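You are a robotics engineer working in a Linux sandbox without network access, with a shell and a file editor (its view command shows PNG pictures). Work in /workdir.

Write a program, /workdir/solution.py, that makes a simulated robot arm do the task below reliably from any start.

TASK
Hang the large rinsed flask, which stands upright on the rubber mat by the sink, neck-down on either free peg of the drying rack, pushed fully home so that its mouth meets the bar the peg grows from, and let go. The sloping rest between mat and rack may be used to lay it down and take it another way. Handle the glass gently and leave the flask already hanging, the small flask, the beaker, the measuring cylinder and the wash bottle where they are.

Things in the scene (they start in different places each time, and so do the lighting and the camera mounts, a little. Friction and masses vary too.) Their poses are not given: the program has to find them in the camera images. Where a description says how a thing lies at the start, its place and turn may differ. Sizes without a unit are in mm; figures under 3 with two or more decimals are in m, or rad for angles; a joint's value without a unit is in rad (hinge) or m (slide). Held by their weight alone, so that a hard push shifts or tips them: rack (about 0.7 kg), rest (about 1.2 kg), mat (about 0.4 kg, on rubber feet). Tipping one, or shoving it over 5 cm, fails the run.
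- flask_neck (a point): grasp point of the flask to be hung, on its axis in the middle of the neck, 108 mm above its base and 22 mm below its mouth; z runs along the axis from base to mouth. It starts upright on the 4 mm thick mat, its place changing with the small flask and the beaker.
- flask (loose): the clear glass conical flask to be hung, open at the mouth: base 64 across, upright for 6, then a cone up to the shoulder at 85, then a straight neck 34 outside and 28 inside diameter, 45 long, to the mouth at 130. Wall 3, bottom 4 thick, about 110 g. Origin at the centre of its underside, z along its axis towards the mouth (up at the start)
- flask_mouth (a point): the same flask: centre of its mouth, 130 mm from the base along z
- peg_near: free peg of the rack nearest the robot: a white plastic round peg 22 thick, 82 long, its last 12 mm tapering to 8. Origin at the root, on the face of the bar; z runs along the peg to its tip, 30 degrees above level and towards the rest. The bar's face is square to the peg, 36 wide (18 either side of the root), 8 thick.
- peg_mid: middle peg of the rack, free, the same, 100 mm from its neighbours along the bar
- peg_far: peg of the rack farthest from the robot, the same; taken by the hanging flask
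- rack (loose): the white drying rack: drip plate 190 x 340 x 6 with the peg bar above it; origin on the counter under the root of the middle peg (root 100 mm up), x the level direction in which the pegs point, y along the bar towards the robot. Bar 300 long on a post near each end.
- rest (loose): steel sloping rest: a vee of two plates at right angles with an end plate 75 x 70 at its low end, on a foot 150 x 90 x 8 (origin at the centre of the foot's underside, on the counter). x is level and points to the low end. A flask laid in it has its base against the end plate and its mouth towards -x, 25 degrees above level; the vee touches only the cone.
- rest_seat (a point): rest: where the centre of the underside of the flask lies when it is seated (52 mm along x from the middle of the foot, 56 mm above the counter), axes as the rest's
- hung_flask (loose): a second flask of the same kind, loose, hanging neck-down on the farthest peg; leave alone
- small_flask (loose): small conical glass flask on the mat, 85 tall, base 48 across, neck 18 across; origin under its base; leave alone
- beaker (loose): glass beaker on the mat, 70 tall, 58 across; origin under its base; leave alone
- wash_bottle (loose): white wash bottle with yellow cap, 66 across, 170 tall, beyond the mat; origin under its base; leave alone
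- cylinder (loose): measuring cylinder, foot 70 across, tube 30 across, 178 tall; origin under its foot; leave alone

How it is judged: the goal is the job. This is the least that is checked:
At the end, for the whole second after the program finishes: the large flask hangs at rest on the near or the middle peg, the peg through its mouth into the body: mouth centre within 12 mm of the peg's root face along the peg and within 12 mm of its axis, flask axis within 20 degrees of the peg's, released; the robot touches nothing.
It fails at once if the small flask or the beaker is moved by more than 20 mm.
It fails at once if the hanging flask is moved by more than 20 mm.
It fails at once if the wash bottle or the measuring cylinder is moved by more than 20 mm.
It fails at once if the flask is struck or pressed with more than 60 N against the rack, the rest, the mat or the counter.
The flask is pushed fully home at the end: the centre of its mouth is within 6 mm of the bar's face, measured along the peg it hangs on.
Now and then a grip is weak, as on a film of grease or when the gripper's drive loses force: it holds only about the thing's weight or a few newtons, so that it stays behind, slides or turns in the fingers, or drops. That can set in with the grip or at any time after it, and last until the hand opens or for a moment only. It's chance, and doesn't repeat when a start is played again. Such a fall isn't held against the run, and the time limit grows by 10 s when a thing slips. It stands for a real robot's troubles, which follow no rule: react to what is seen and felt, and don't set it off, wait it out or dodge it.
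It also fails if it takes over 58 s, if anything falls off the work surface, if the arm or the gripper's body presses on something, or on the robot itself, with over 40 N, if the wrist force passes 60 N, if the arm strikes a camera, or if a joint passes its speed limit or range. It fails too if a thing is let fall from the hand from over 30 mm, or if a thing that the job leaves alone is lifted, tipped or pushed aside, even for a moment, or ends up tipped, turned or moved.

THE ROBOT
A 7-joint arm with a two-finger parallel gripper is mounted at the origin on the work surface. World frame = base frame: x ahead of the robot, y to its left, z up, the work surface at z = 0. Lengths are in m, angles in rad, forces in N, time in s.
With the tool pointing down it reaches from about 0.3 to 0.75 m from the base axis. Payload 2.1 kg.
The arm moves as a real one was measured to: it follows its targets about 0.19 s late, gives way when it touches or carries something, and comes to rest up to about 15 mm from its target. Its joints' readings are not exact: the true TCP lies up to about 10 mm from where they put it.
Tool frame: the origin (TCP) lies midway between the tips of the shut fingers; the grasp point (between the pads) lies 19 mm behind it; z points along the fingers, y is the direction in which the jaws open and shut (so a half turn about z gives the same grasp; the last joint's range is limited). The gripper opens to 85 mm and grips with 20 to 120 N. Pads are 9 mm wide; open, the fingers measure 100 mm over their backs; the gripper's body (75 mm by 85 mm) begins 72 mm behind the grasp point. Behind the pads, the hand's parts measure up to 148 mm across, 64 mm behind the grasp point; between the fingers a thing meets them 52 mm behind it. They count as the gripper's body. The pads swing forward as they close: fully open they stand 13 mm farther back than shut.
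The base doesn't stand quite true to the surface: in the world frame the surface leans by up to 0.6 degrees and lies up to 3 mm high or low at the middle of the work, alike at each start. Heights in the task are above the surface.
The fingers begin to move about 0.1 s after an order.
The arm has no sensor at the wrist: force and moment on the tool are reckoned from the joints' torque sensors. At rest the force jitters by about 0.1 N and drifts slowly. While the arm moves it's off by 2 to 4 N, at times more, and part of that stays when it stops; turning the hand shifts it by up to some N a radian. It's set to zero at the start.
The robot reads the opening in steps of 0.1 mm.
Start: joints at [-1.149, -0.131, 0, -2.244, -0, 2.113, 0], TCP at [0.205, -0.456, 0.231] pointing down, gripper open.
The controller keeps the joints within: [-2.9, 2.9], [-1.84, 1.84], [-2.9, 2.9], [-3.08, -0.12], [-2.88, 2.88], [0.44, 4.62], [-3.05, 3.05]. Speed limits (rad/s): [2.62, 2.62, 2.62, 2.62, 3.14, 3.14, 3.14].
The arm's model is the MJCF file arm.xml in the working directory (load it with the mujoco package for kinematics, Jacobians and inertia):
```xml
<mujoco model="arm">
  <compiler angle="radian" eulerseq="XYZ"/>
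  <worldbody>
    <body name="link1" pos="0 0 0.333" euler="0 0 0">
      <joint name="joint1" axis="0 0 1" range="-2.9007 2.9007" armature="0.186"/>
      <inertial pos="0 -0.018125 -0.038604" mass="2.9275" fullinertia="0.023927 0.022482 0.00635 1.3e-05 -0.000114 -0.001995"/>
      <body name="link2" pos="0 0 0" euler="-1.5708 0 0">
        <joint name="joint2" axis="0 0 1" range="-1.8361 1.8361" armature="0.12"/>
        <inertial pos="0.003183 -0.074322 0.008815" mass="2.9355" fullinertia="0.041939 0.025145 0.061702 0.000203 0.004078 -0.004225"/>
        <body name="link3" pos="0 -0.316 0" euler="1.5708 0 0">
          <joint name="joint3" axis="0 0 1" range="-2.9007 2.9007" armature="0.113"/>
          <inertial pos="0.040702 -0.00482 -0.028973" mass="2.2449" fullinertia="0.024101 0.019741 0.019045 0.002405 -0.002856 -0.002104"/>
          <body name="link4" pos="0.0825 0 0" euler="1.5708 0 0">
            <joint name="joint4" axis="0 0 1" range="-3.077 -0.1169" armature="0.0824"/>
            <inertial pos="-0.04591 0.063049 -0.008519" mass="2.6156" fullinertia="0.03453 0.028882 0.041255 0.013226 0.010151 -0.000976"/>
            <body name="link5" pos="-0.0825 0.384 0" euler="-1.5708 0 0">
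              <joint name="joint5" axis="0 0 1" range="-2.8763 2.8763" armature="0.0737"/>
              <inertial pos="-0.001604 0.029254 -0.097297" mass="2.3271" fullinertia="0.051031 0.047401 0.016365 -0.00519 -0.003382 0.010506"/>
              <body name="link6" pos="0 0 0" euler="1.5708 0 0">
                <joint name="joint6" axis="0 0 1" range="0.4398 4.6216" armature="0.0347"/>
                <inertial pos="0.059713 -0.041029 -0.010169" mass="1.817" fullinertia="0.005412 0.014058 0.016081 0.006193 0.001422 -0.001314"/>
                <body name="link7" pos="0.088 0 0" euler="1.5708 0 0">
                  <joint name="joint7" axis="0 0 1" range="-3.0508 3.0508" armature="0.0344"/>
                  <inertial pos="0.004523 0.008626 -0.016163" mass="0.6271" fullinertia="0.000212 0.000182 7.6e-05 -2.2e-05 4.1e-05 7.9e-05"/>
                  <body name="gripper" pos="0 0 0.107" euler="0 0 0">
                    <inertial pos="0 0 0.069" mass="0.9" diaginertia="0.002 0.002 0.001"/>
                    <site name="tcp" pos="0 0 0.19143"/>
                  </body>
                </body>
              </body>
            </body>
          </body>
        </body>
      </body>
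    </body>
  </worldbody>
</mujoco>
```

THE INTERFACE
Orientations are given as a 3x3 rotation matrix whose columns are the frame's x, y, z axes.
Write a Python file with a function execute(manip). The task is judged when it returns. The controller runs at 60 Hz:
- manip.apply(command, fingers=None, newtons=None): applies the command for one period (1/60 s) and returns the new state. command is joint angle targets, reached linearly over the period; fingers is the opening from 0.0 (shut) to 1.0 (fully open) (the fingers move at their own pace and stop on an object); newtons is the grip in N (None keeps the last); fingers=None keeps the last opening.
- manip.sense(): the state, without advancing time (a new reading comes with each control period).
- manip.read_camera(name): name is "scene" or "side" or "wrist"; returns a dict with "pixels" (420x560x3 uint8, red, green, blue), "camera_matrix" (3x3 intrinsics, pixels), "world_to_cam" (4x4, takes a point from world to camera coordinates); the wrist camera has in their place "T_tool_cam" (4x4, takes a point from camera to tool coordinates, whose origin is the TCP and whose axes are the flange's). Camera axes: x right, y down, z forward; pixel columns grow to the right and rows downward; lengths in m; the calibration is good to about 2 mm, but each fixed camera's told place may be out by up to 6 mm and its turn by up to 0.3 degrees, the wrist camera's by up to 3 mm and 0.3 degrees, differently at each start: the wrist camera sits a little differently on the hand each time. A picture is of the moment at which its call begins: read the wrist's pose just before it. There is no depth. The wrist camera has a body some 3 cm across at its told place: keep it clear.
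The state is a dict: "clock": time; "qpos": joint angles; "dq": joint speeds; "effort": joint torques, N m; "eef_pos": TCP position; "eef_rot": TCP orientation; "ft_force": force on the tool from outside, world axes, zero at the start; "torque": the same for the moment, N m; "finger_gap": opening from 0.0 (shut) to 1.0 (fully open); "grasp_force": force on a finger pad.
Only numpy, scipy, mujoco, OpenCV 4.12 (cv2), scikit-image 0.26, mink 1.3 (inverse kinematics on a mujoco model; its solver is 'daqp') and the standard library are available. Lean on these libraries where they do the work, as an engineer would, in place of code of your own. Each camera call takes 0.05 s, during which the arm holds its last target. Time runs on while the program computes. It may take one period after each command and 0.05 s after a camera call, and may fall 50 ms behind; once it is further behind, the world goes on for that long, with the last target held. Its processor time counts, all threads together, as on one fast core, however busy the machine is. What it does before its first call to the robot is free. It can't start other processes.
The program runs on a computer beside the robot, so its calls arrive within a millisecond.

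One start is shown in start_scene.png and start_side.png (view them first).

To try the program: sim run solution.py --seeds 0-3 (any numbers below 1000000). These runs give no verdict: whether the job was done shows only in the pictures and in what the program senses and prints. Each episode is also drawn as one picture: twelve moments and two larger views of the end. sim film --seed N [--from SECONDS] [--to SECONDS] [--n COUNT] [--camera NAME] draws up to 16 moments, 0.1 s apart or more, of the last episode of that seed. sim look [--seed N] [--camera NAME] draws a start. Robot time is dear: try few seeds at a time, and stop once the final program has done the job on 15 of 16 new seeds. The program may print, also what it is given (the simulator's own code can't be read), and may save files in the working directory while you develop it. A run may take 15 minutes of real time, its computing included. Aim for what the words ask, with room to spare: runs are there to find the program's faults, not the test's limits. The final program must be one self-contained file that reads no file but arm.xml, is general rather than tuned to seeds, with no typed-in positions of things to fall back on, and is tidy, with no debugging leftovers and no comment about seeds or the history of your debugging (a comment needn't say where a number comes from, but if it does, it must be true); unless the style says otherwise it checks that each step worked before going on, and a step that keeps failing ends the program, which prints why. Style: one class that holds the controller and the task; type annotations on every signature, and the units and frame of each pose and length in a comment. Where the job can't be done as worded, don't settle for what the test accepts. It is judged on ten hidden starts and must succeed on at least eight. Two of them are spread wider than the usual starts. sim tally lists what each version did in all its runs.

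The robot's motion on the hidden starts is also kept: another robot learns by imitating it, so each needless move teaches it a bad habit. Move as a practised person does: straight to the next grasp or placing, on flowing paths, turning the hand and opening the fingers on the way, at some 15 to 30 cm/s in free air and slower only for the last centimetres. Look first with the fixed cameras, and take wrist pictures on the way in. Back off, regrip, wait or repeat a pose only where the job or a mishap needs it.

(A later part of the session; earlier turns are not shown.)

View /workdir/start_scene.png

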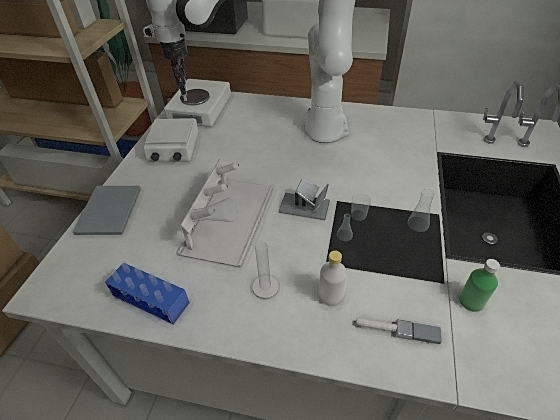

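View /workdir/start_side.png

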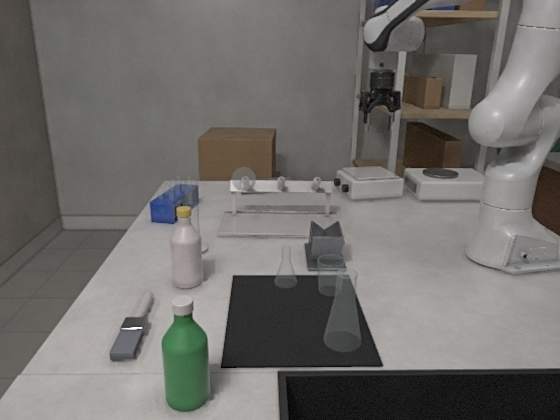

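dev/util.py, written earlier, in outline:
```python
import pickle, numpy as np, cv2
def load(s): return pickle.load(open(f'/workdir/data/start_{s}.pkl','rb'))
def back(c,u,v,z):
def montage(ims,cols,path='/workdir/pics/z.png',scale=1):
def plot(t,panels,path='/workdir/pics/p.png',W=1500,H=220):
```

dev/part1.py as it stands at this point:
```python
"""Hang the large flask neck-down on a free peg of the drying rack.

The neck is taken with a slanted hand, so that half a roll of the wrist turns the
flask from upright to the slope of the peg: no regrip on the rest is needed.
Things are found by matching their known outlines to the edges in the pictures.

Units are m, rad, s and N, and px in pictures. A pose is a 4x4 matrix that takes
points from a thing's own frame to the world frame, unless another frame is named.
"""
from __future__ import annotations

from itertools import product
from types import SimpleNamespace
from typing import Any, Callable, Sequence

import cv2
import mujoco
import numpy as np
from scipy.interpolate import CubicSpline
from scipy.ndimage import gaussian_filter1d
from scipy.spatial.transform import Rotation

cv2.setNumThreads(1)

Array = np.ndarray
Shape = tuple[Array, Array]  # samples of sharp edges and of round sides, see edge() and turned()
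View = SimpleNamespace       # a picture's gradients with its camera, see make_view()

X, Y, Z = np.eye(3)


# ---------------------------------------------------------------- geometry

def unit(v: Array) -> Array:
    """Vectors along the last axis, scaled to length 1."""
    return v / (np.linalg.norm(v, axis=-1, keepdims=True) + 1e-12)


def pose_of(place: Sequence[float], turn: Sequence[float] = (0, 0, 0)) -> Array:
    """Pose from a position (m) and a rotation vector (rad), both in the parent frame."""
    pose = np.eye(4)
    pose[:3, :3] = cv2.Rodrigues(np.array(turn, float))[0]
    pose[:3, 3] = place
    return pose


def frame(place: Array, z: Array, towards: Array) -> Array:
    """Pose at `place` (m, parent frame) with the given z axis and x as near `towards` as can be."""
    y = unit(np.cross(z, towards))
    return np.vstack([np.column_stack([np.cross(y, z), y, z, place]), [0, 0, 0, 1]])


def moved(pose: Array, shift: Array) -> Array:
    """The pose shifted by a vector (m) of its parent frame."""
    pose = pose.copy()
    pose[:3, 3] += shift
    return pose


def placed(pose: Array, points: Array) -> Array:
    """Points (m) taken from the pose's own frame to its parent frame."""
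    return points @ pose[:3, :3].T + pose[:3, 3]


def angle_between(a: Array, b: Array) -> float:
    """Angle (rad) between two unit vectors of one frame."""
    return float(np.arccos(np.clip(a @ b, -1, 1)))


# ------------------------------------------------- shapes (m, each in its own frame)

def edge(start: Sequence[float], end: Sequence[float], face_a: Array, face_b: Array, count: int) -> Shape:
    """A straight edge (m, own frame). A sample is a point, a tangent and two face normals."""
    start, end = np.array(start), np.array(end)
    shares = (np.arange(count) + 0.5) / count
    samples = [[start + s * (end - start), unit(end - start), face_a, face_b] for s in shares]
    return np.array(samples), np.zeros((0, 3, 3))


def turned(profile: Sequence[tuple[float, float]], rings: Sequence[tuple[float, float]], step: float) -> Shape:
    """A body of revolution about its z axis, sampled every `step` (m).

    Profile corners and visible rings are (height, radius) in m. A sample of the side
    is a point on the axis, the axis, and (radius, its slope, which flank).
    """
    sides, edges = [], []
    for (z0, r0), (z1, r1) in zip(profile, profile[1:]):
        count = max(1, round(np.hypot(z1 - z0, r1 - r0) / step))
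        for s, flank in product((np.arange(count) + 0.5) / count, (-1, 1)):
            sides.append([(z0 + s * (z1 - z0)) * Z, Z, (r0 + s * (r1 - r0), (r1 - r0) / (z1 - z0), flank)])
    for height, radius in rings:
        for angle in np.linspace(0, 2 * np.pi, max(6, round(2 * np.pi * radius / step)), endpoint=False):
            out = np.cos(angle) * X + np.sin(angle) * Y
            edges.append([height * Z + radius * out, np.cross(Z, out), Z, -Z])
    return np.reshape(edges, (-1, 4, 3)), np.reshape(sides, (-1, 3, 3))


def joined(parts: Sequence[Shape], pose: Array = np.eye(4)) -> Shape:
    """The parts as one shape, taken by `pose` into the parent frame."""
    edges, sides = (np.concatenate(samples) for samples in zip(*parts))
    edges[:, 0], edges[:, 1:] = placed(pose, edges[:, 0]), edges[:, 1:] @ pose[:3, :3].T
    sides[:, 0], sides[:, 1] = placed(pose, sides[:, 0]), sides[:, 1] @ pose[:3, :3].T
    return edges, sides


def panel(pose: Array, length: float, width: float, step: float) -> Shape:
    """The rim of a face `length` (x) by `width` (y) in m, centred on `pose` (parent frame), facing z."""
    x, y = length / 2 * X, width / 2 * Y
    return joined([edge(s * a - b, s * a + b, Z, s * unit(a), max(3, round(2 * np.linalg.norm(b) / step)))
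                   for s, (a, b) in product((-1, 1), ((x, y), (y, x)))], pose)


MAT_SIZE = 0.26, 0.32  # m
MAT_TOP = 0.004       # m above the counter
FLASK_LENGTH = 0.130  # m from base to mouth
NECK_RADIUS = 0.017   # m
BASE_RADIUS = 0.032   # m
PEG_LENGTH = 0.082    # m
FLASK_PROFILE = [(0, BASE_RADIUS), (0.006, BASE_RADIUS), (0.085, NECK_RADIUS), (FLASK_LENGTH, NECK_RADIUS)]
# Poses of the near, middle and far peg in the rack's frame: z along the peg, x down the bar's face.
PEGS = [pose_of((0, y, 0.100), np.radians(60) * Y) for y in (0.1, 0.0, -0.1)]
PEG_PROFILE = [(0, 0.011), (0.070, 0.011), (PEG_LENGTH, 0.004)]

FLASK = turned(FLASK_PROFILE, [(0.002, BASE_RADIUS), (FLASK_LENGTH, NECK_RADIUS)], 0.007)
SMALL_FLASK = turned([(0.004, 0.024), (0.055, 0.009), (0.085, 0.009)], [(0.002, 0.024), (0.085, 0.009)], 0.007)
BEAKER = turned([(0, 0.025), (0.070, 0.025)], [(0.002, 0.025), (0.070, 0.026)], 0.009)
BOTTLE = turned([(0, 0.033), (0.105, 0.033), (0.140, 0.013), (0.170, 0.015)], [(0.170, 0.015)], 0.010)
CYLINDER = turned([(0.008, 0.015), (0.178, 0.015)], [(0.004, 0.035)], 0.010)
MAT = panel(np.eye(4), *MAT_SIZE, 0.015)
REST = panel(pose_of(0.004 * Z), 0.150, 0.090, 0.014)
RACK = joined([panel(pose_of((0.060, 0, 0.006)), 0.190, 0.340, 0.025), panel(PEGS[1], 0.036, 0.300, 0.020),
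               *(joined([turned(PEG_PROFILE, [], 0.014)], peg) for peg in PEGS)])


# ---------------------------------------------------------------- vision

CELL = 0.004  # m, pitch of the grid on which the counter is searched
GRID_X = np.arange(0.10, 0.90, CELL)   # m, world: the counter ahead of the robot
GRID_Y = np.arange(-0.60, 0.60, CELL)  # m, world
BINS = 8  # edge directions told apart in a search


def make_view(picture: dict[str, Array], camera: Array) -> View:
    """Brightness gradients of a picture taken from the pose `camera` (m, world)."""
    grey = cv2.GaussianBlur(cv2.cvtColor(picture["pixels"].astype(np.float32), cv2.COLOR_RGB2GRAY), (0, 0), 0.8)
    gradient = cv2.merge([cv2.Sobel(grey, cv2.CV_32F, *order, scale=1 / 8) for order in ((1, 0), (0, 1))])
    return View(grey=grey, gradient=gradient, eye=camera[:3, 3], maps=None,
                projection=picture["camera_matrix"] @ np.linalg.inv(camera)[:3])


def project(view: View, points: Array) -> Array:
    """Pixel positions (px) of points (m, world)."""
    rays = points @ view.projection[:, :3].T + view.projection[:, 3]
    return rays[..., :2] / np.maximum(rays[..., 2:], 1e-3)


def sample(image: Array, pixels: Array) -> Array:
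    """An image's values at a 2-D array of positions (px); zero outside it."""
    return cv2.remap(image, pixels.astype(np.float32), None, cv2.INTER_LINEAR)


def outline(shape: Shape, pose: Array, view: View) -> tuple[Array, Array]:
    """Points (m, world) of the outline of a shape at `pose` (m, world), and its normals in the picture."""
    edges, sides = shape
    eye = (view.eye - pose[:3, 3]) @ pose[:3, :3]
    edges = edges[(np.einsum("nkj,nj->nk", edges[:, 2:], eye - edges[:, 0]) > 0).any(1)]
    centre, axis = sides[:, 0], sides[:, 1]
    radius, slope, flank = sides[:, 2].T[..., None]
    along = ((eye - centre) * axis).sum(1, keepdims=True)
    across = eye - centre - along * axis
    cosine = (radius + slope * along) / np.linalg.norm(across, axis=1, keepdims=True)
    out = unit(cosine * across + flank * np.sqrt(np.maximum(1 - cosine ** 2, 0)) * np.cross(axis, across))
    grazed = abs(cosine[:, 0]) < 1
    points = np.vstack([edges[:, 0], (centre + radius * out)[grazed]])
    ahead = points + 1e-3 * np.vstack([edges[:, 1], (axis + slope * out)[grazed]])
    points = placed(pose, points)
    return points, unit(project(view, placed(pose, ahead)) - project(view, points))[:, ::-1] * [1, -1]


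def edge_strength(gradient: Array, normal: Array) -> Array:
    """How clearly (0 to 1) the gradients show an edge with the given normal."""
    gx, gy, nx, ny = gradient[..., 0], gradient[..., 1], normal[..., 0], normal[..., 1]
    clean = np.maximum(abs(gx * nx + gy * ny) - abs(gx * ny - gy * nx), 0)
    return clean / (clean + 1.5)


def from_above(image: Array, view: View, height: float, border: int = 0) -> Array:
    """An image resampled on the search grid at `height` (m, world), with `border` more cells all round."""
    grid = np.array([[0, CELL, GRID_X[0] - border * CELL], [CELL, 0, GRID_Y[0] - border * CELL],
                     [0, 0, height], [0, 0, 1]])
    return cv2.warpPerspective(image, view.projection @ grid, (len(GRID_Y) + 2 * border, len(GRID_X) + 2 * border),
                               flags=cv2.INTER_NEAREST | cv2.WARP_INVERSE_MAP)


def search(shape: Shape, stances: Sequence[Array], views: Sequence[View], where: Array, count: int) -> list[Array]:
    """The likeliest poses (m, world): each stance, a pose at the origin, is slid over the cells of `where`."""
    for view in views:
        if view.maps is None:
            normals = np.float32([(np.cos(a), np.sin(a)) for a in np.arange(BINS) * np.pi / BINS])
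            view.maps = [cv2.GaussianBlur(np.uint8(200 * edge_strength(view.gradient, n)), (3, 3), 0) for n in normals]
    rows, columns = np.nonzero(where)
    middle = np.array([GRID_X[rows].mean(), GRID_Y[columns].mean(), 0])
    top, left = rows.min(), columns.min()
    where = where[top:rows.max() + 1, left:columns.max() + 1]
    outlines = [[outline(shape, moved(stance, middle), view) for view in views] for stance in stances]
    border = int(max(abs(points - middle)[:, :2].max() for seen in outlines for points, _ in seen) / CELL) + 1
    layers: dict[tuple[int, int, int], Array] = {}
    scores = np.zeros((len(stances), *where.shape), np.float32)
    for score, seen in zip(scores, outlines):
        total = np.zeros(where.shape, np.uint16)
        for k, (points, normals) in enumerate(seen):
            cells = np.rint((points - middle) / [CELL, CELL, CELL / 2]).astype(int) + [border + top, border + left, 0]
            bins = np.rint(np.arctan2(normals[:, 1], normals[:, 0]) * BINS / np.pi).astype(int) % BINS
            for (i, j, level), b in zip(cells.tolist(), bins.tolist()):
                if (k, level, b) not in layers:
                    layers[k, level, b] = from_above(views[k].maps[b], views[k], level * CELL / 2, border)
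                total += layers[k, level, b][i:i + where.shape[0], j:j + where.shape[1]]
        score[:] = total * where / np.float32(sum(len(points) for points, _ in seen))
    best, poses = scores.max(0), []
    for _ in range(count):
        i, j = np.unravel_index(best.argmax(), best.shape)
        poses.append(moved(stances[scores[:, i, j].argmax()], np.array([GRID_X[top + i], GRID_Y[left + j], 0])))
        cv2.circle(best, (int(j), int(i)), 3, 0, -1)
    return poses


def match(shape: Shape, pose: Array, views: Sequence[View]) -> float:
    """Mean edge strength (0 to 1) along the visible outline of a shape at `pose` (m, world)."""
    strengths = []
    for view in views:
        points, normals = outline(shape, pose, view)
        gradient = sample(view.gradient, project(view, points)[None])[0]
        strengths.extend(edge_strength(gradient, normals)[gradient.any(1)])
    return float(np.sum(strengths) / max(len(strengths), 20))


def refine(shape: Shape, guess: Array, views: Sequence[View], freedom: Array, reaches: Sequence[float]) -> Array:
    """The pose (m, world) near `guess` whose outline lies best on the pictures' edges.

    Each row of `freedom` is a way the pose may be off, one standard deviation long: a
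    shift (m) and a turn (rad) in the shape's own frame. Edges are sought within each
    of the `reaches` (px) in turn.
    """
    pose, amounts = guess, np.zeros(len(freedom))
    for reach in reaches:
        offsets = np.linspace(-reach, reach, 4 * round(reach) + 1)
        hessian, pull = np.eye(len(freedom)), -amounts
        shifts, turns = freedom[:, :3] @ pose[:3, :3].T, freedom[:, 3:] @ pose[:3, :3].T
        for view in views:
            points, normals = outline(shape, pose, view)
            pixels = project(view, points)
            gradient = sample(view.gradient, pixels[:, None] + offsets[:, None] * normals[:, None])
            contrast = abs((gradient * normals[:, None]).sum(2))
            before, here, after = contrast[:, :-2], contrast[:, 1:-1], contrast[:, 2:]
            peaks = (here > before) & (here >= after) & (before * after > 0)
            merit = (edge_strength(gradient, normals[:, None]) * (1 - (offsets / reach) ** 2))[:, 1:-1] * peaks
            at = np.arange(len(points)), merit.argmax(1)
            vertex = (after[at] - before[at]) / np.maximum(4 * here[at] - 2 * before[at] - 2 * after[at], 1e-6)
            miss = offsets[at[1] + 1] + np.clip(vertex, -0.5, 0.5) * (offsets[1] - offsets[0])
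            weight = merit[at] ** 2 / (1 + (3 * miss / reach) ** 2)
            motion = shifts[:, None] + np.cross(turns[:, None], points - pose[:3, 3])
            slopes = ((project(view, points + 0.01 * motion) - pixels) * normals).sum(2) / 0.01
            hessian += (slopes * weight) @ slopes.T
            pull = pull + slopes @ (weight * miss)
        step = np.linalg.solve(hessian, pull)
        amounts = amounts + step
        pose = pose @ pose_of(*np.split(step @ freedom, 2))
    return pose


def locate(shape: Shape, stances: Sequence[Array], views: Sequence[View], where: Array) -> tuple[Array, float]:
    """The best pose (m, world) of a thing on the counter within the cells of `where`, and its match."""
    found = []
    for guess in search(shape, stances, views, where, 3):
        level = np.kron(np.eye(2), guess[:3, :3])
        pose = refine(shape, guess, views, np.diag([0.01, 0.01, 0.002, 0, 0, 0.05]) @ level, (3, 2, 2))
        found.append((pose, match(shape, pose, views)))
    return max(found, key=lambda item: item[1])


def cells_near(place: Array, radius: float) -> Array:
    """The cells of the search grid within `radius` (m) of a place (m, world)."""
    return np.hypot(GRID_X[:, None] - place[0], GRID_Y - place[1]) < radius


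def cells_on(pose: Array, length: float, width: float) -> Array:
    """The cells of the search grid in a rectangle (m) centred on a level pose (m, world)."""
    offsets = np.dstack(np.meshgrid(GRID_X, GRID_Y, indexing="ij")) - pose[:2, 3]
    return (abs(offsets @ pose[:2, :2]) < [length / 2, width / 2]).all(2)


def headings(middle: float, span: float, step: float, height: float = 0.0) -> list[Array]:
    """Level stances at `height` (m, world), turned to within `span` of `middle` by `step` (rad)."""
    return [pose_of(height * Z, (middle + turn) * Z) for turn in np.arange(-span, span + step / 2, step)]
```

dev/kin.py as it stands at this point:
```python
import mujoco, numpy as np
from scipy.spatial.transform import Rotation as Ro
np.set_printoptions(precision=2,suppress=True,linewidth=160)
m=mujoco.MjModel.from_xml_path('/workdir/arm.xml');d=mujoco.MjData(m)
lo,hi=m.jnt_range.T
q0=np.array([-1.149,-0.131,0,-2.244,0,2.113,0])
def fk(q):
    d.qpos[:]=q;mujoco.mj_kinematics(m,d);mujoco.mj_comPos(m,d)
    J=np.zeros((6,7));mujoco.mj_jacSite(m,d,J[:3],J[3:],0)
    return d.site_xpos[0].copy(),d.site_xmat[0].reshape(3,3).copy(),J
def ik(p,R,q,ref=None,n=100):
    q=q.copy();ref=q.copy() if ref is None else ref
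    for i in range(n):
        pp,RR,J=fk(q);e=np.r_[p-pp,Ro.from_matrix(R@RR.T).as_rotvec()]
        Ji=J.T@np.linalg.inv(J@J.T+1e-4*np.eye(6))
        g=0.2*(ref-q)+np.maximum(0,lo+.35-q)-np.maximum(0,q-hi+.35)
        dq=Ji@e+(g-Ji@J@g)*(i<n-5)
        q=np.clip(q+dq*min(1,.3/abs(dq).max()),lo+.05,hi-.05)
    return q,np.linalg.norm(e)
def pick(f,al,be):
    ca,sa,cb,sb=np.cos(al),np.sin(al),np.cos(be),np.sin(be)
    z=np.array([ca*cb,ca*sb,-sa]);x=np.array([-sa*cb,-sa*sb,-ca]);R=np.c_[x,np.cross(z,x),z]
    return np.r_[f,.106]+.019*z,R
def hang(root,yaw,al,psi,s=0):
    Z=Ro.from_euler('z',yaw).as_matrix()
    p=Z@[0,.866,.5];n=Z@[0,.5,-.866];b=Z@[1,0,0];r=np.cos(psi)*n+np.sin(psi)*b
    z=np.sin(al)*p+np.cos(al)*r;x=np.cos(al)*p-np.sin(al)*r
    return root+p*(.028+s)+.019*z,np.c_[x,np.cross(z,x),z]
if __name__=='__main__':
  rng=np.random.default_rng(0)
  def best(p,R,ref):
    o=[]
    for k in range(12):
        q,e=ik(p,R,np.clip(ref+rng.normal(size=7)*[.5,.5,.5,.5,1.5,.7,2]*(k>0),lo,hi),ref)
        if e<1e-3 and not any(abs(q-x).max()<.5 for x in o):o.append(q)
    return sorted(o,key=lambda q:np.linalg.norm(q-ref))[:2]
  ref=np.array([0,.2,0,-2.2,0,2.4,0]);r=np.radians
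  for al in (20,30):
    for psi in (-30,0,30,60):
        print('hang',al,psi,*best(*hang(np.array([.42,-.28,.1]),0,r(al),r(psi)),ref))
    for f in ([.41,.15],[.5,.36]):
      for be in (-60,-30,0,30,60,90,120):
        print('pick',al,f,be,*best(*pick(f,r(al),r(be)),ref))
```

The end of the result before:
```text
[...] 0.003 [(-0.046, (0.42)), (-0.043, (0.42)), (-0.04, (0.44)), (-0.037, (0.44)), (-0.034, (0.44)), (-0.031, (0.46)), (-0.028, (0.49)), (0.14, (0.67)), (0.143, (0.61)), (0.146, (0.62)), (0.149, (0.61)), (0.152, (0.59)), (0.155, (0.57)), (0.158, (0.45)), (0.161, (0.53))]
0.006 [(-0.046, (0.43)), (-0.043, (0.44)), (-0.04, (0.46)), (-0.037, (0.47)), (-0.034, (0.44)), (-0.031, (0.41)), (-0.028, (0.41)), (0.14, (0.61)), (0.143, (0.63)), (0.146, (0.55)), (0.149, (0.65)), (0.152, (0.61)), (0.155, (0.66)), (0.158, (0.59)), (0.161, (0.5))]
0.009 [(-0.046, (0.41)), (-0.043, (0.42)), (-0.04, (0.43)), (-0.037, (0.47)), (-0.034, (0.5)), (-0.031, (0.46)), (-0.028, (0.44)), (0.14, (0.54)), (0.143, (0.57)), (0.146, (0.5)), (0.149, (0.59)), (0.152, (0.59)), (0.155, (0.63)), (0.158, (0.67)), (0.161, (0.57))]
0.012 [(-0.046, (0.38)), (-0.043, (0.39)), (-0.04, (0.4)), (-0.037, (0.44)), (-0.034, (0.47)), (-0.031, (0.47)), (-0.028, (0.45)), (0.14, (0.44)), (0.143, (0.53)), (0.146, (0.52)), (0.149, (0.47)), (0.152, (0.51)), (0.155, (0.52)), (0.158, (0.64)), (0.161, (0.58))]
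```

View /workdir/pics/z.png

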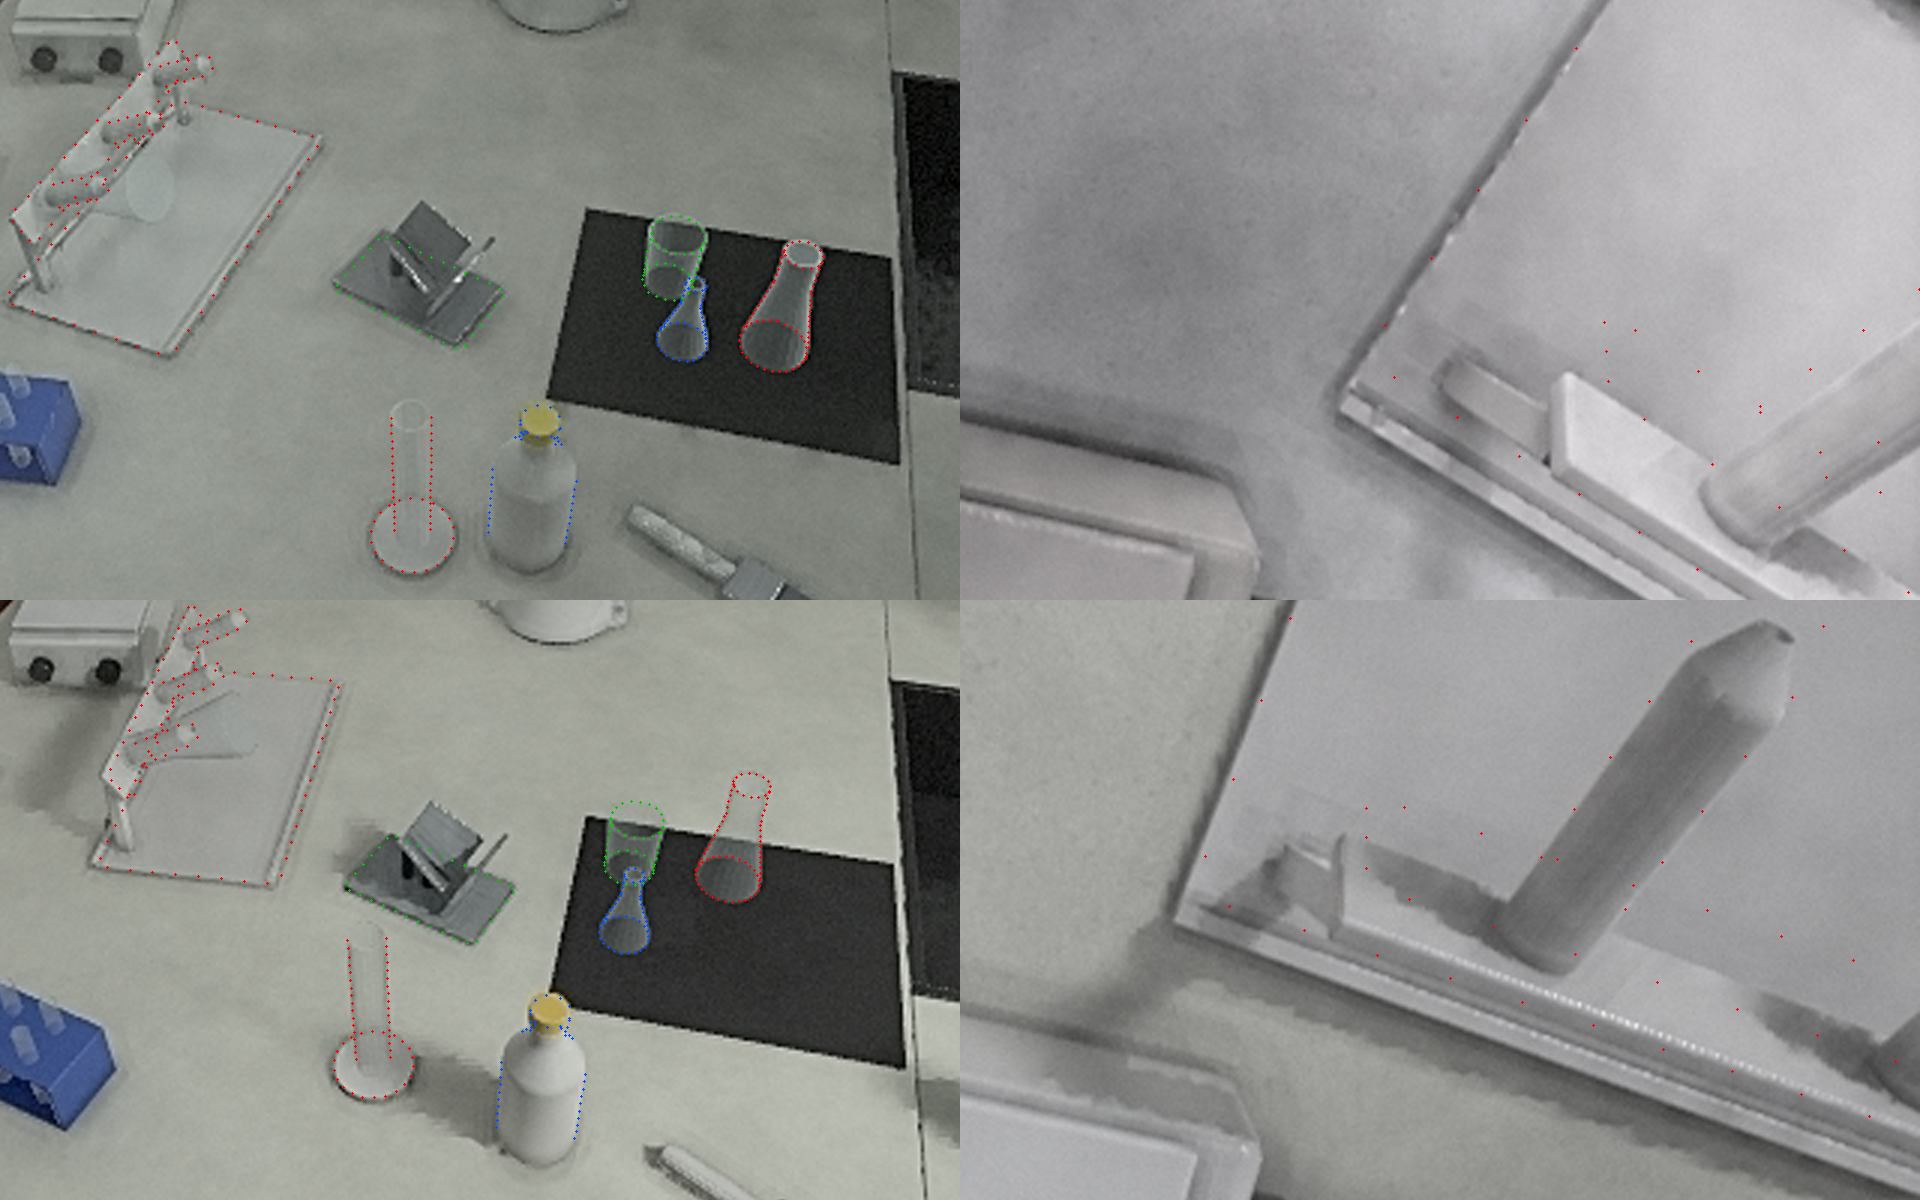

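```bash
cd /workdir/dev; python - <<'E'
s=open('part1.py').read()
s=s.replace("import mujoco\n","import mink\nimport mujoco\n").replace("import CubicSpline","import CubicSpline, PchipInterpolator").replace("from scipy.spatial.transform","from scipy.spatial.distance import cdist\nfrom scipy.spatial.transform")
s=s.replace('''def angle_between''','''def twist(start: Array, end: Array) -> Array:
    """Shift (m) and rotation vector (rad) from one pose to another, in their parent frame."""
    return np.r_[end[:3, 3] - start[:3, 3], Rotation.from_matrix(end[:3, :3] @ start[:3, :3].T).as_rotvec()]


def angle_between''')
s=s.replace('''def refine(''','''def scan(shape: Shape, stances: Sequence[Array], shifts: Array, view: View) -> Array:
    """The stance (a pose) and shift (m, world) whose outline best matches the blurred picture, as one pose."""
    blurred = 2 * cv2.GaussianBlur(view.gradient, (0, 0), 2.0)
    best_score, best = -1.0, stances[0]
    for stance in stances:
        points, normals = outline(shape, stance, view)
        rays = np.float32(points @ view.projection[:, :3].T + view.projection[:, 3])
        rays = rays + np.float32(shifts @ view.projection[:, :3].T)[:, None]
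        gradient = sample(blurred, rays[..., :2] / np.maximum(rays[..., 2:], 1e-3))
        scores = edge_strength(gradient, np.float32(normals)).sum(1)
        if scores.max() > best_score:
            best_score, best = scores.max(), moved(stance, shifts[scores.argmax()])
    return best


def lattice(*axes: tuple[Array, float, float]) -> Array:
    """All shifts (m) on a grid whose axes are each (direction, half range, pitch), in the directions' frame."""
    steps = np.meshgrid(*(np.arange(-span, span + pitch / 2, pitch) for _, span, pitch in axes))
    return np.reshape(steps, (len(axes), -1)).T @ np.array([direction for direction, _, _ in axes])


def refine(''')
s=s.replace('''

# ---------------------------------------------------------------- vision''','''PEG = turned(PEG_PROFILE, [], 0.003)


def balls(xs: Sequence[float], ys: Sequence[float], zs: Sequence[float], radius: float) -> Array:
    """A block of balls as rows of x, y, z and radius (m, own frame), to reckon clearances with."""
    return np.array(list(product(xs, ys, zs, [radius])))


def column(top: float, low_radius: float, high_radius: float) -> Array:
    """Balls (m, own frame) that fill an upright round thing."""
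    heights = np.linspace(0.8 * low_radius, top - 0.7 * high_radius, 5)
    return np.column_stack([np.zeros((5, 2)), heights, np.linspace(low_radius, high_radius, 5)])


def placed_balls(pose: Array, body: Array) -> Array:
    """Balls (m) taken from the pose's own frame to its parent frame."""
    return np.column_stack([placed(pose, body[:, :3]), body[:, 3]])


def clearance(a: Array, b: Array) -> float:
    """The least gap (m) between two sets of balls in one frame."""
    return float((cdist(a[:, :3], b[:, :3]) - a[:, 3:] - b[:, 3]).min())


FLASK_BODY = column(FLASK_LENGTH, 0.037, NECK_RADIUS)
REST_BODY = np.vstack([balls((-0.02, 0.015, 0.05), (-0.02, 0.02), [0.075], 0.028),
                       balls(np.linspace(-0.065, 0.065, 6), (-0.035, 0, 0.035), [0], 0.013)])
BAR_BODY = balls([-0.003], np.linspace(-0.14, 0.14, 15), [0.098], 0.019)
PEG_BODY = balls([0], [0], (0.02, 0.04, 0.056, 0.072), 0.012)
POSTS_BODY = balls([-0.01], (-0.14, 0.14), (0.02, 0.04, 0.06), 0.012)
# Tool frame: the gripper's body, its knuckles, the wrist camera and the arm's last link.
HAND_BODY = np.vstack([balls([0], [0], (-0.120, -0.150, -0.180), 0.045),
                       balls([0], (-0.055, -0.02, 0.02, 0.055), (-0.070, -0.095), 0.020),
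                       balls([-0.0825], [-0.008], [-0.175], 0.025), balls([0], [0], (-0.24, -0.30), 0.065)])
FINGERS_BODY = balls([0], (-0.038, 0.038), (-0.015, -0.030, -0.045), 0.009)


# ---------------------------------------------------------------- vision''')
open('part1.py','w').write(s)
E
cat > part2.py <<'E'


# ---------------------------------------------------------------- the robot

TICK = 1 / 60  # s
LAG = 0.085    # s from an order until the arm's springs pull towards it
# The arm behaves as springs and dampers on the joints and at the flange, with dry friction in the joints.
JOINT_SPRING = np.diag([40.0, 30, 50, 25, 35, 25, 10])           # N m / rad
JOINT_DAMPER = np.diag([5.1, 7.3, 6.0, 5.7, 3.1, 2.1, 1.2])      # N m s / rad
FLANGE_SPRING = np.diag(np.repeat([400.0, 15], 3))               # N / m, N m / rad
FLANGE_DAMPER = np.diag(np.repeat([31.0, 1.75], 3))              # N s / m, N m s / rad
FRICTION = np.array([0.67, 0.95, 0.61, 0.83, 0.87, 0.59, 0.39])  # N m
BIAS = np.array([0.08, -1.12, 0.02, 0.58, 0.24, 0.03, -0.03])    # N m
JOINT_SPEED = np.array([1.2, 1.2, 1.2, 1.2, 1.5, 1.5, 1.9])      # rad/s, the most that a path asks for

FAST, NEAR, SLOW = 0.28, 0.08, 0.02  # m/s of the TCP: in free air, close to things, into contact
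ACCELERATION = 0.6                   # m/s^2 along a path
STROKE = 0.085                       # m between the pads, fully open
OPENING = 0.066                      # m between the pads to pass round the neck
GRIP = 60.0                          # N
GRIP_HEIGHT = 0.102                  # m from the flask's base to where the pads hold its neck
GRIP_POINT = -0.020 * Z              # m, tool frame: the middle of the pads on the neck
SLANT = np.radians(25)               # the fingers' lean from square to the neck towards the flask's base
STANDOFF = PEG_LENGTH + 0.012        # m from the bar's face to the mouth when lined up with the peg
MARGIN = 0.025                       # m of clearance that is room enough
# Joint angles (rad) that choose among the arm's many ways to reach a pose.
TAKE_POSTURE = np.array([-0.15, 0.3, 0.1, -2.3, 1.1, 1.95, 0.5])
HANG_POSTURE = np.array([-1.0, 0.55, 0.1, -1.8, 0.5, 1.65, -2.4])


class FlaskHanger:
    """The arm's controller and the task."""

    def __init__(self, manip: Any) -> None:
        self.manip = manip
        self.model = mujoco.MjModel.from_xml_path("arm.xml")
        self.data = mujoco.MjData(self.model)
        self.configuration = mink.Configuration(self.model)
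        self.tool_task = mink.FrameTask("tcp", "site", position_cost=1.0, orientation_cost=0.3, lm_damping=0.1)
        self.posture_task = mink.PostureTask(self.model, cost=0.003)
        self.limits = [mink.ConfigurationLimit(self.model, min_distance_from_limits=0.12)]
        self.state = manip.sense()
        self.trim = np.zeros(7)  # rad: integral of the joints' errors
        self.rest_here()
        self.flask = np.eye(4)   # pose of the flask when not held (m, world)
        self.held = np.eye(4)    # pose of the flask in the hand (m, tool frame)
        self.rack = np.eye(4)    # pose (m, world)
        self.peg = np.eye(4)     # pose of the chosen peg (m, world)
        self.obstacles = np.zeros((0, 4))  # balls (m, world)
        self.camera_shifts = {"scene": np.zeros(3), "side": np.zeros(3)}  # m, world: corrections to their told places

    # ------------------------------------------------------------ kinematics and paths

    def tool_at(self, joints: Array) -> Array:
        """Pose of the tool (m, world) at the given joint angles."""
        self.data.qpos[:] = joints
        mujoco.mj_kinematics(self.model, self.data)
        pose = np.eye(4)
        pose[:3, :3], pose[:3, 3] = self.data.site("tcp").xmat.reshape(3, 3), self.data.site("tcp").xpos
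        return pose

    def tool(self) -> Array:
        """Pose of the tool now (m, world)."""
        return self.tool_at(self.state["qpos"])

    def solve(self, tool: Array, posture: Array) -> Array | None:
        """Joint angles near `posture` that give the pose `tool` (m, world), or None if out of reach."""
        self.configuration.update(posture)
        self.posture_task.set_target(posture)
        self.tool_task.set_target(mink.SE3.from_matrix(tool))
        for _ in range(15):
            step = mink.solve_ik(self.configuration, [self.tool_task, self.posture_task], 1.0, "daqp",
                                 limits=self.limits)
            self.configuration.integrate_inplace(step, 1.0)
            if abs(step).max() < 0.01:
                break
        error = self.tool_task.compute_error(self.configuration)
        return self.configuration.q if np.linalg.norm(error) < 2e-3 else None

    def route(self, goal: Array, legs: Sequence[tuple[Array, float, float, float]]) -> tuple[Array, Array] | None:
        """Joint angles and TCP speeds (m/s) along a rounded path from here, or None if out of reach.

        A leg is its end (m, world), the share of the hand's turn to the joint angles `goal`
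        that is done there, its speed (m/s) and how far before its end (m) the path may bend.
        """
        corners = np.array([self.tool_at(self.aim)[:3, 3], *(leg[0] for leg in legs)])
        lengths = np.linalg.norm(np.diff(corners, axis=0), axis=1) + 1e-6
        ends, directions = np.r_[0, lengths.cumsum()], unit(np.diff(corners, axis=0))
        run = ends[-1] * (1 - np.cos(np.linspace(0, np.pi, 8 + round(30 * ends[-1])))) / 2
        points = np.column_stack([np.interp(run, ends, coordinate) for coordinate in corners.T])
        for k, leg in enumerate(legs[:-1]):
            bend = min(leg[3], ends[k + 1], ends[-1] - ends[k + 1]) + 1e-6
            depth = np.maximum(bend - abs(run - ends[k + 1]), 0) ** 2 / (4 * bend)
            points += np.outer(depth, directions[k + 1] - directions[k])
        shares = PchipInterpolator(ends, [0, *(leg[1] for leg in legs)])(run)
        path = [self.aim]
        for point, share in zip(points[1:], shares[1:]):
            posture = self.aim + share * (goal - self.aim)
            tool = self.tool_at(posture)
            path.append(self.solve(moved(tool, point - tool[:3, 3]), posture))
            if path[-1] is None or abs(path[-1] - path[-2]).max() > 0.9:
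                return None
        fine = np.linspace(0, ends[-1], 300)
        speeds = np.array([leg[2] for leg in legs])[np.searchsorted(ends[1:-1], fine)]
        return self.timed(CubicSpline(run, path), fine, speeds)

    @staticmethod
    def timed(curve: CubicSpline, run: Array, speeds: Array) -> Array:
        """Joint angles, tick by tick, along a curve over the distance `run` (m) within the speeds (m/s)."""
        speeds = np.minimum(speeds, (JOINT_SPEED / (abs(curve(run, 1)) + 1e-9)).min(1))
        speeds[[0, -1]] = 0
        speeds = np.sqrt((speeds ** 2 + 2 * ACCELERATION * abs(run[:, None] - run)).min(1))
        times = np.r_[0, np.cumsum(2 * np.diff(run) / (speeds[1:] + speeds[:-1]))]
        return curve(gaussian_filter1d(np.interp(np.arange(-0.1, times[-1] + 0.12, TICK), times, run), 3.5,
                                       mode="nearest", truncate=2))

    # ------------------------------------------------------------ control

    def rest_here(self) -> None:
        """Make where the arm stands its aim, which takes off any pressure."""
        self.aim = np.array(self.state["qpos"])  # rad
        self.aim_speed = np.zeros(7)             # rad/s
        self.aims = [(self.state["clock"], self.aim)]

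    def due(self) -> Array:
        """The joint angles that the arm should have reached by now."""
        times, aims = zip(*self.aims)
        return np.array([np.interp(self.state["clock"] - LAG, times, joint) for joint in np.transpose(aims)])

    def jacobian(self, joints: Array, behind: float) -> Array:
        """World Jacobian of the point `behind` (m) the TCP on the tool's axis."""
        point, jacobian = placed(self.tool_at(joints), -behind * Z), np.zeros((6, 7))
        mujoco.mj_comPos(self.model, self.data)
        mujoco.mj_jac(self.model, self.data, jacobian[:3], jacobian[3:], point, self.model.body("gripper").id)
        return jacobian

    def step(self, aim: Array, period: float = TICK, opening: float | None = None, firm: bool = True) -> None:
        """One tick towards the joint angles `aim`, `period` (s) on from the last aim, with the pads `opening` (m) apart.

        The order is offset by what damping, inertia and friction will take. Errors are
        integrated away only if `firm`; otherwise the arm yields to what it touches.
        """
        speed = (aim - self.aim) / period
        error = self.due() - self.state["qpos"]
        if firm:
            self.trim = np.clip(self.trim + KI * TICK * error, -0.03, 0.03)
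        flange = self.jacobian(aim, self.model.site("tcp").pos[2])
        inertial = np.zeros(7)
        mujoco.mj_makeM(self.model, self.data)
        mujoco.mj_mulM(self.model, self.data, inertial, np.clip((speed - self.aim_speed) / period, -3, 3))
        torque = (inertial + (JOINT_DAMPER + flange.T @ FLANGE_DAMPER @ flange) @ speed
                  + FRICTION * np.tanh((speed + KE * error) / V0) + BIAS)
        order = aim + self.trim + np.linalg.solve(JOINT_SPRING + flange.T @ FLANGE_SPRING @ flange, torque)
        order = np.clip(order, *(self.model.jnt_range + [0.03, -0.03]).T)
        self.state = self.manip.apply(order, fingers=None if opening is None else opening / STROKE, newtons=GRIP)
        self.aim, self.aim_speed = aim, speed
        self.aims = [*self.aims[-10:], (self.state["clock"], aim)]

    def follow(self, path: Array, looks: Sequence[float] = (), look: Callable[[], Array | None] | None = None,
               stop: Callable[[], bool] | None = None, opening: float | None = None, firm: bool = True) -> bool:
        """Run along a path; False if it was broken off.

        At each of the distances `looks` (m) before the end, `look` gives the tool pose
        (m, world) at which the path should end, and the path is bent there on the move.
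        The arm brakes if `look` gives None or `stop` says so.
        """
        curve = CubicSpline(np.arange(len(path)) * TICK, path)
        places = np.array([self.tool_at(joints)[:3, 3] for joints in path])
        run = np.r_[0, np.linalg.norm(np.diff(places, axis=0), axis=1).cumsum()]
        end, looks = self.tool_at(path[-1]), sorted(mark for mark in looks if mark < run[-1])
        bends = np.zeros((4, 6))  # the wanted correction (m, rad; world), then its stages of smoothing
        time, pace, whole = 0.0, 1.0, True
        period = TICK
        while pace > 0 and (time < curve.x[-1] or abs(bends[0] - bends[-1])[:3].max() > 3e-4):
            time = min(time + pace * period, curve.x[-1])
            for stage in (1, 2, 3):
                bends[stage] += (bends[stage - 1] - bends[stage]) * period / (period + 0.08)
            aim = curve(time)
            if bends.any():
                planned, inverse = self.tool_at(aim), np.linalg.pinv(self.jacobian(aim, 0), rcond=0.01)
                for _ in range(2):
                    aim = aim + inverse @ (bends[-1] - twist(planned, self.tool_at(aim)))
            self.step(aim, period, opening, firm)
            if whole and stop is not None and stop():
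                whole = False
            elif whole and looks and run[-1] - np.interp(time, curve.x, run) <= looks[-1]:
                looks.pop()
                goal = look()
                whole = goal is not None
                if whole:
                    bends[0] = twist(end, goal)
            if not whole:
                pace -= 2 * ACCELERATION * TICK / (np.interp(time, curve.x, np.gradient(run, TICK)) + 0.02)
            period = min(TICK + self.manip.sense()["clock"] - self.aims[-1][0], 5 * TICK)
        return whole

    def hold(self, seconds: float, until: Callable[[], bool] | None = None, opening: float | None = None,
             firm: bool = True) -> bool:
        """Stand still for at most `seconds`, the pads going to `opening` (m); True once `until` says so."""
        for _ in range(round(seconds / TICK)):
            self.step(self.aim, opening=opening, firm=firm)
            if until is not None and until():
                return True
        return False

    def gap(self) -> float:
        """Distance between the pads (m)."""
        return self.state["finger_gap"] * STROKE
E
sed -i 's/-> tuple\[Array, Array\] | None:/-> Array | None:/; s/"""Joint angles and TCP speeds (m\/s) along a rounded/"""Joint angles, tick by tick, along a rounded/' part2.py
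cat > fake.py <<'E'
import mujoco,numpy as np
class Fake:
    def __init__(s,S,seed=0):
        s.S=S;s.m=m=mujoco.MjModel.from_xml_path('/workdir/arm.xml');s.d=mujoco.MjData(m);m.opt.gravity[:]=0;m.opt.timestep=1/600
        r=np.random.default_rng(seed);m.dof_frictionloss[:]=S.FRICTION*r.uniform(.8,1.2,7);m.opt.noslip_iterations=5;s.b=S.BIAS+r.normal(0,.15,7)*S.FRICTION
        s.d.qpos[:]=[-1.149,-0.131,0,-2.244,0,2.113,0];s.f=s.d.qpos.copy();s.h=[s.f.copy()]*18;s.log=[];mujoco.mj_forward(m,s.d)
    def sense(s): return dict(clock=s.d.time,qpos=s.d.qpos.copy(),dq=s.d.qvel.copy())
    def apply(s,c,fingers=None,newtons=None):
        S=s.S;m,d=s.m,s.d;l=s.h[-1];J=np.zeros((6,7))
        for i in range(10):
            s.h=s.h[1:]+[l+(c-l)*(i+1)/10];s.f+=(s.h[0]-s.f)/30
            mujoco.mj_jacBody(m,d,J[:3],J[3:],8)
            d.qfrc_applied[:]=(S.JOINT_SPRING+J.T@S.FLANGE_SPRING@J)@(s.f-d.qpos)-(S.JOINT_DAMPER+J.T@S.FLANGE_DAMPER@J)@d.qvel-s.b
            mujoco.mj_step(m,d)
        return s.sense()
E
cat > t3.py <<'E'
import os,time;os.chdir('/workdir')
from util import *
import types;S=types.ModuleType('S');exec(open('dev/part1.py').read()+open('dev/part2.py').read(),S.__dict__)
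from fake import Fake
import kin
def T(p,R):t=np.eye(4);t[:3,:3]=R;t[:3,3]=p;return t
for S.KI,S.KE,S.V0 in [(0,0,.01),(2,0,.01),(2,1,.01),(2,2,.02),(2,2,.01),(3,1,.015),(1.5,1,.015),(2,1,.015)]:
  out=[]
  for seed in range(3):
    h=S.FlaskHanger(Fake(S,seed));L=[];st=h.step
    def step(*a,**k): st(*a,**k);L.append(np.r_[h.state['clock'],S.twist(h.tool_at(h.due()),h.tool())*1e3,h.state['dq']])
    h.step=step
    g=T(*kin.pick([.5,.3],.44,1.8));t0=time.process_time();q=h.solve(g,S.TAKE_POSTURE);t1=time.process_time();p=g[:3,3]
    P=h.route(q,[(p-.2*g[:3,2],.95,.28,.12),(p-.04*g[:3,2],1,.28,0),(p,1,.08,0)]);t2=time.process_time();h.follow(P);h.hold(.2);e1=np.linalg.norm(L[-1][1:4]);h.hold(.4)
    g=T(*kin.hang(np.array([.4,-.35,.1]),0,.44,0,.094));q=h.solve(g,S.HANG_POSTURE);ax=np.array([0,.866,.5]);e=g[:3,3]
    h.follow(h.route(q,[(p+[0,0,.11],0.02,.28,.06),(e+.07*ax,1,.28,.03),(e,1,.08,0)]),[.04],lambda:S.moved(g,np.array([.008,0,.008])));h.hold(.1);n=len(L)
    e=h.tool_at(h.aim)[:3,3];h.follow(h.route(h.aim,[(e-.08*ax,1,.06,0),(e-.1*ax,1,.02,0)]),firm=False);L=np.array(L)
    out+=[e1,np.linalg.norm(L[n:,1:4],axis=1).max(),abs(L[:,1:4]).max()]
  print(S.KI,S.KE,S.V0,np.array(out).round(2),round(t1-t0,4),round(t2-t1,3))
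plot(L[:,0],dict(e=L[:,1:4],r=L[:,4:7],dq=L[:,7:]))
E
OMP_NUM_THREADS=1 python t3.py
```

View /workdir/pics/p.png

```text
0 0 0.01 [0.79 4.01 3.92 1.03 1.29 4.34 0.73 2.52 3.76] 0.0009 0.011
2 0 0.01 [1.08 1.88 3.17 0.89 1.88 3.18 1.05 1.88 2.84] 0.0009 0.011
2 1 0.01 [0.96 1.65 3.2  0.87 1.67 3.2  0.93 1.68 2.85] 0.0006 0.009
2 2 0.02 [0.95 2.18 3.01 1.19 2.15 3.12 0.97 2.21 2.82] 0.0006 0.01
2 2 0.01 [0.79 1.5  3.22 0.84 1.54 3.22 0.77 1.54 2.86] 0.0006 0.01
3 1 0.015 [0.28 2.07 3.05 0.51 1.94 2.99 0.25 2.02 2.79] 0.0007 0.01
1.5 1 0.015 [1.35 2.36 3.07 1.33 2.37 3.26 1.34 2.43 2.87] 0.0007 0.01
2 1 0.015 [0.95 2.2  3.09 1.03 2.17 3.15 0.94 2.22 2.83] 0.0007 0.011
```

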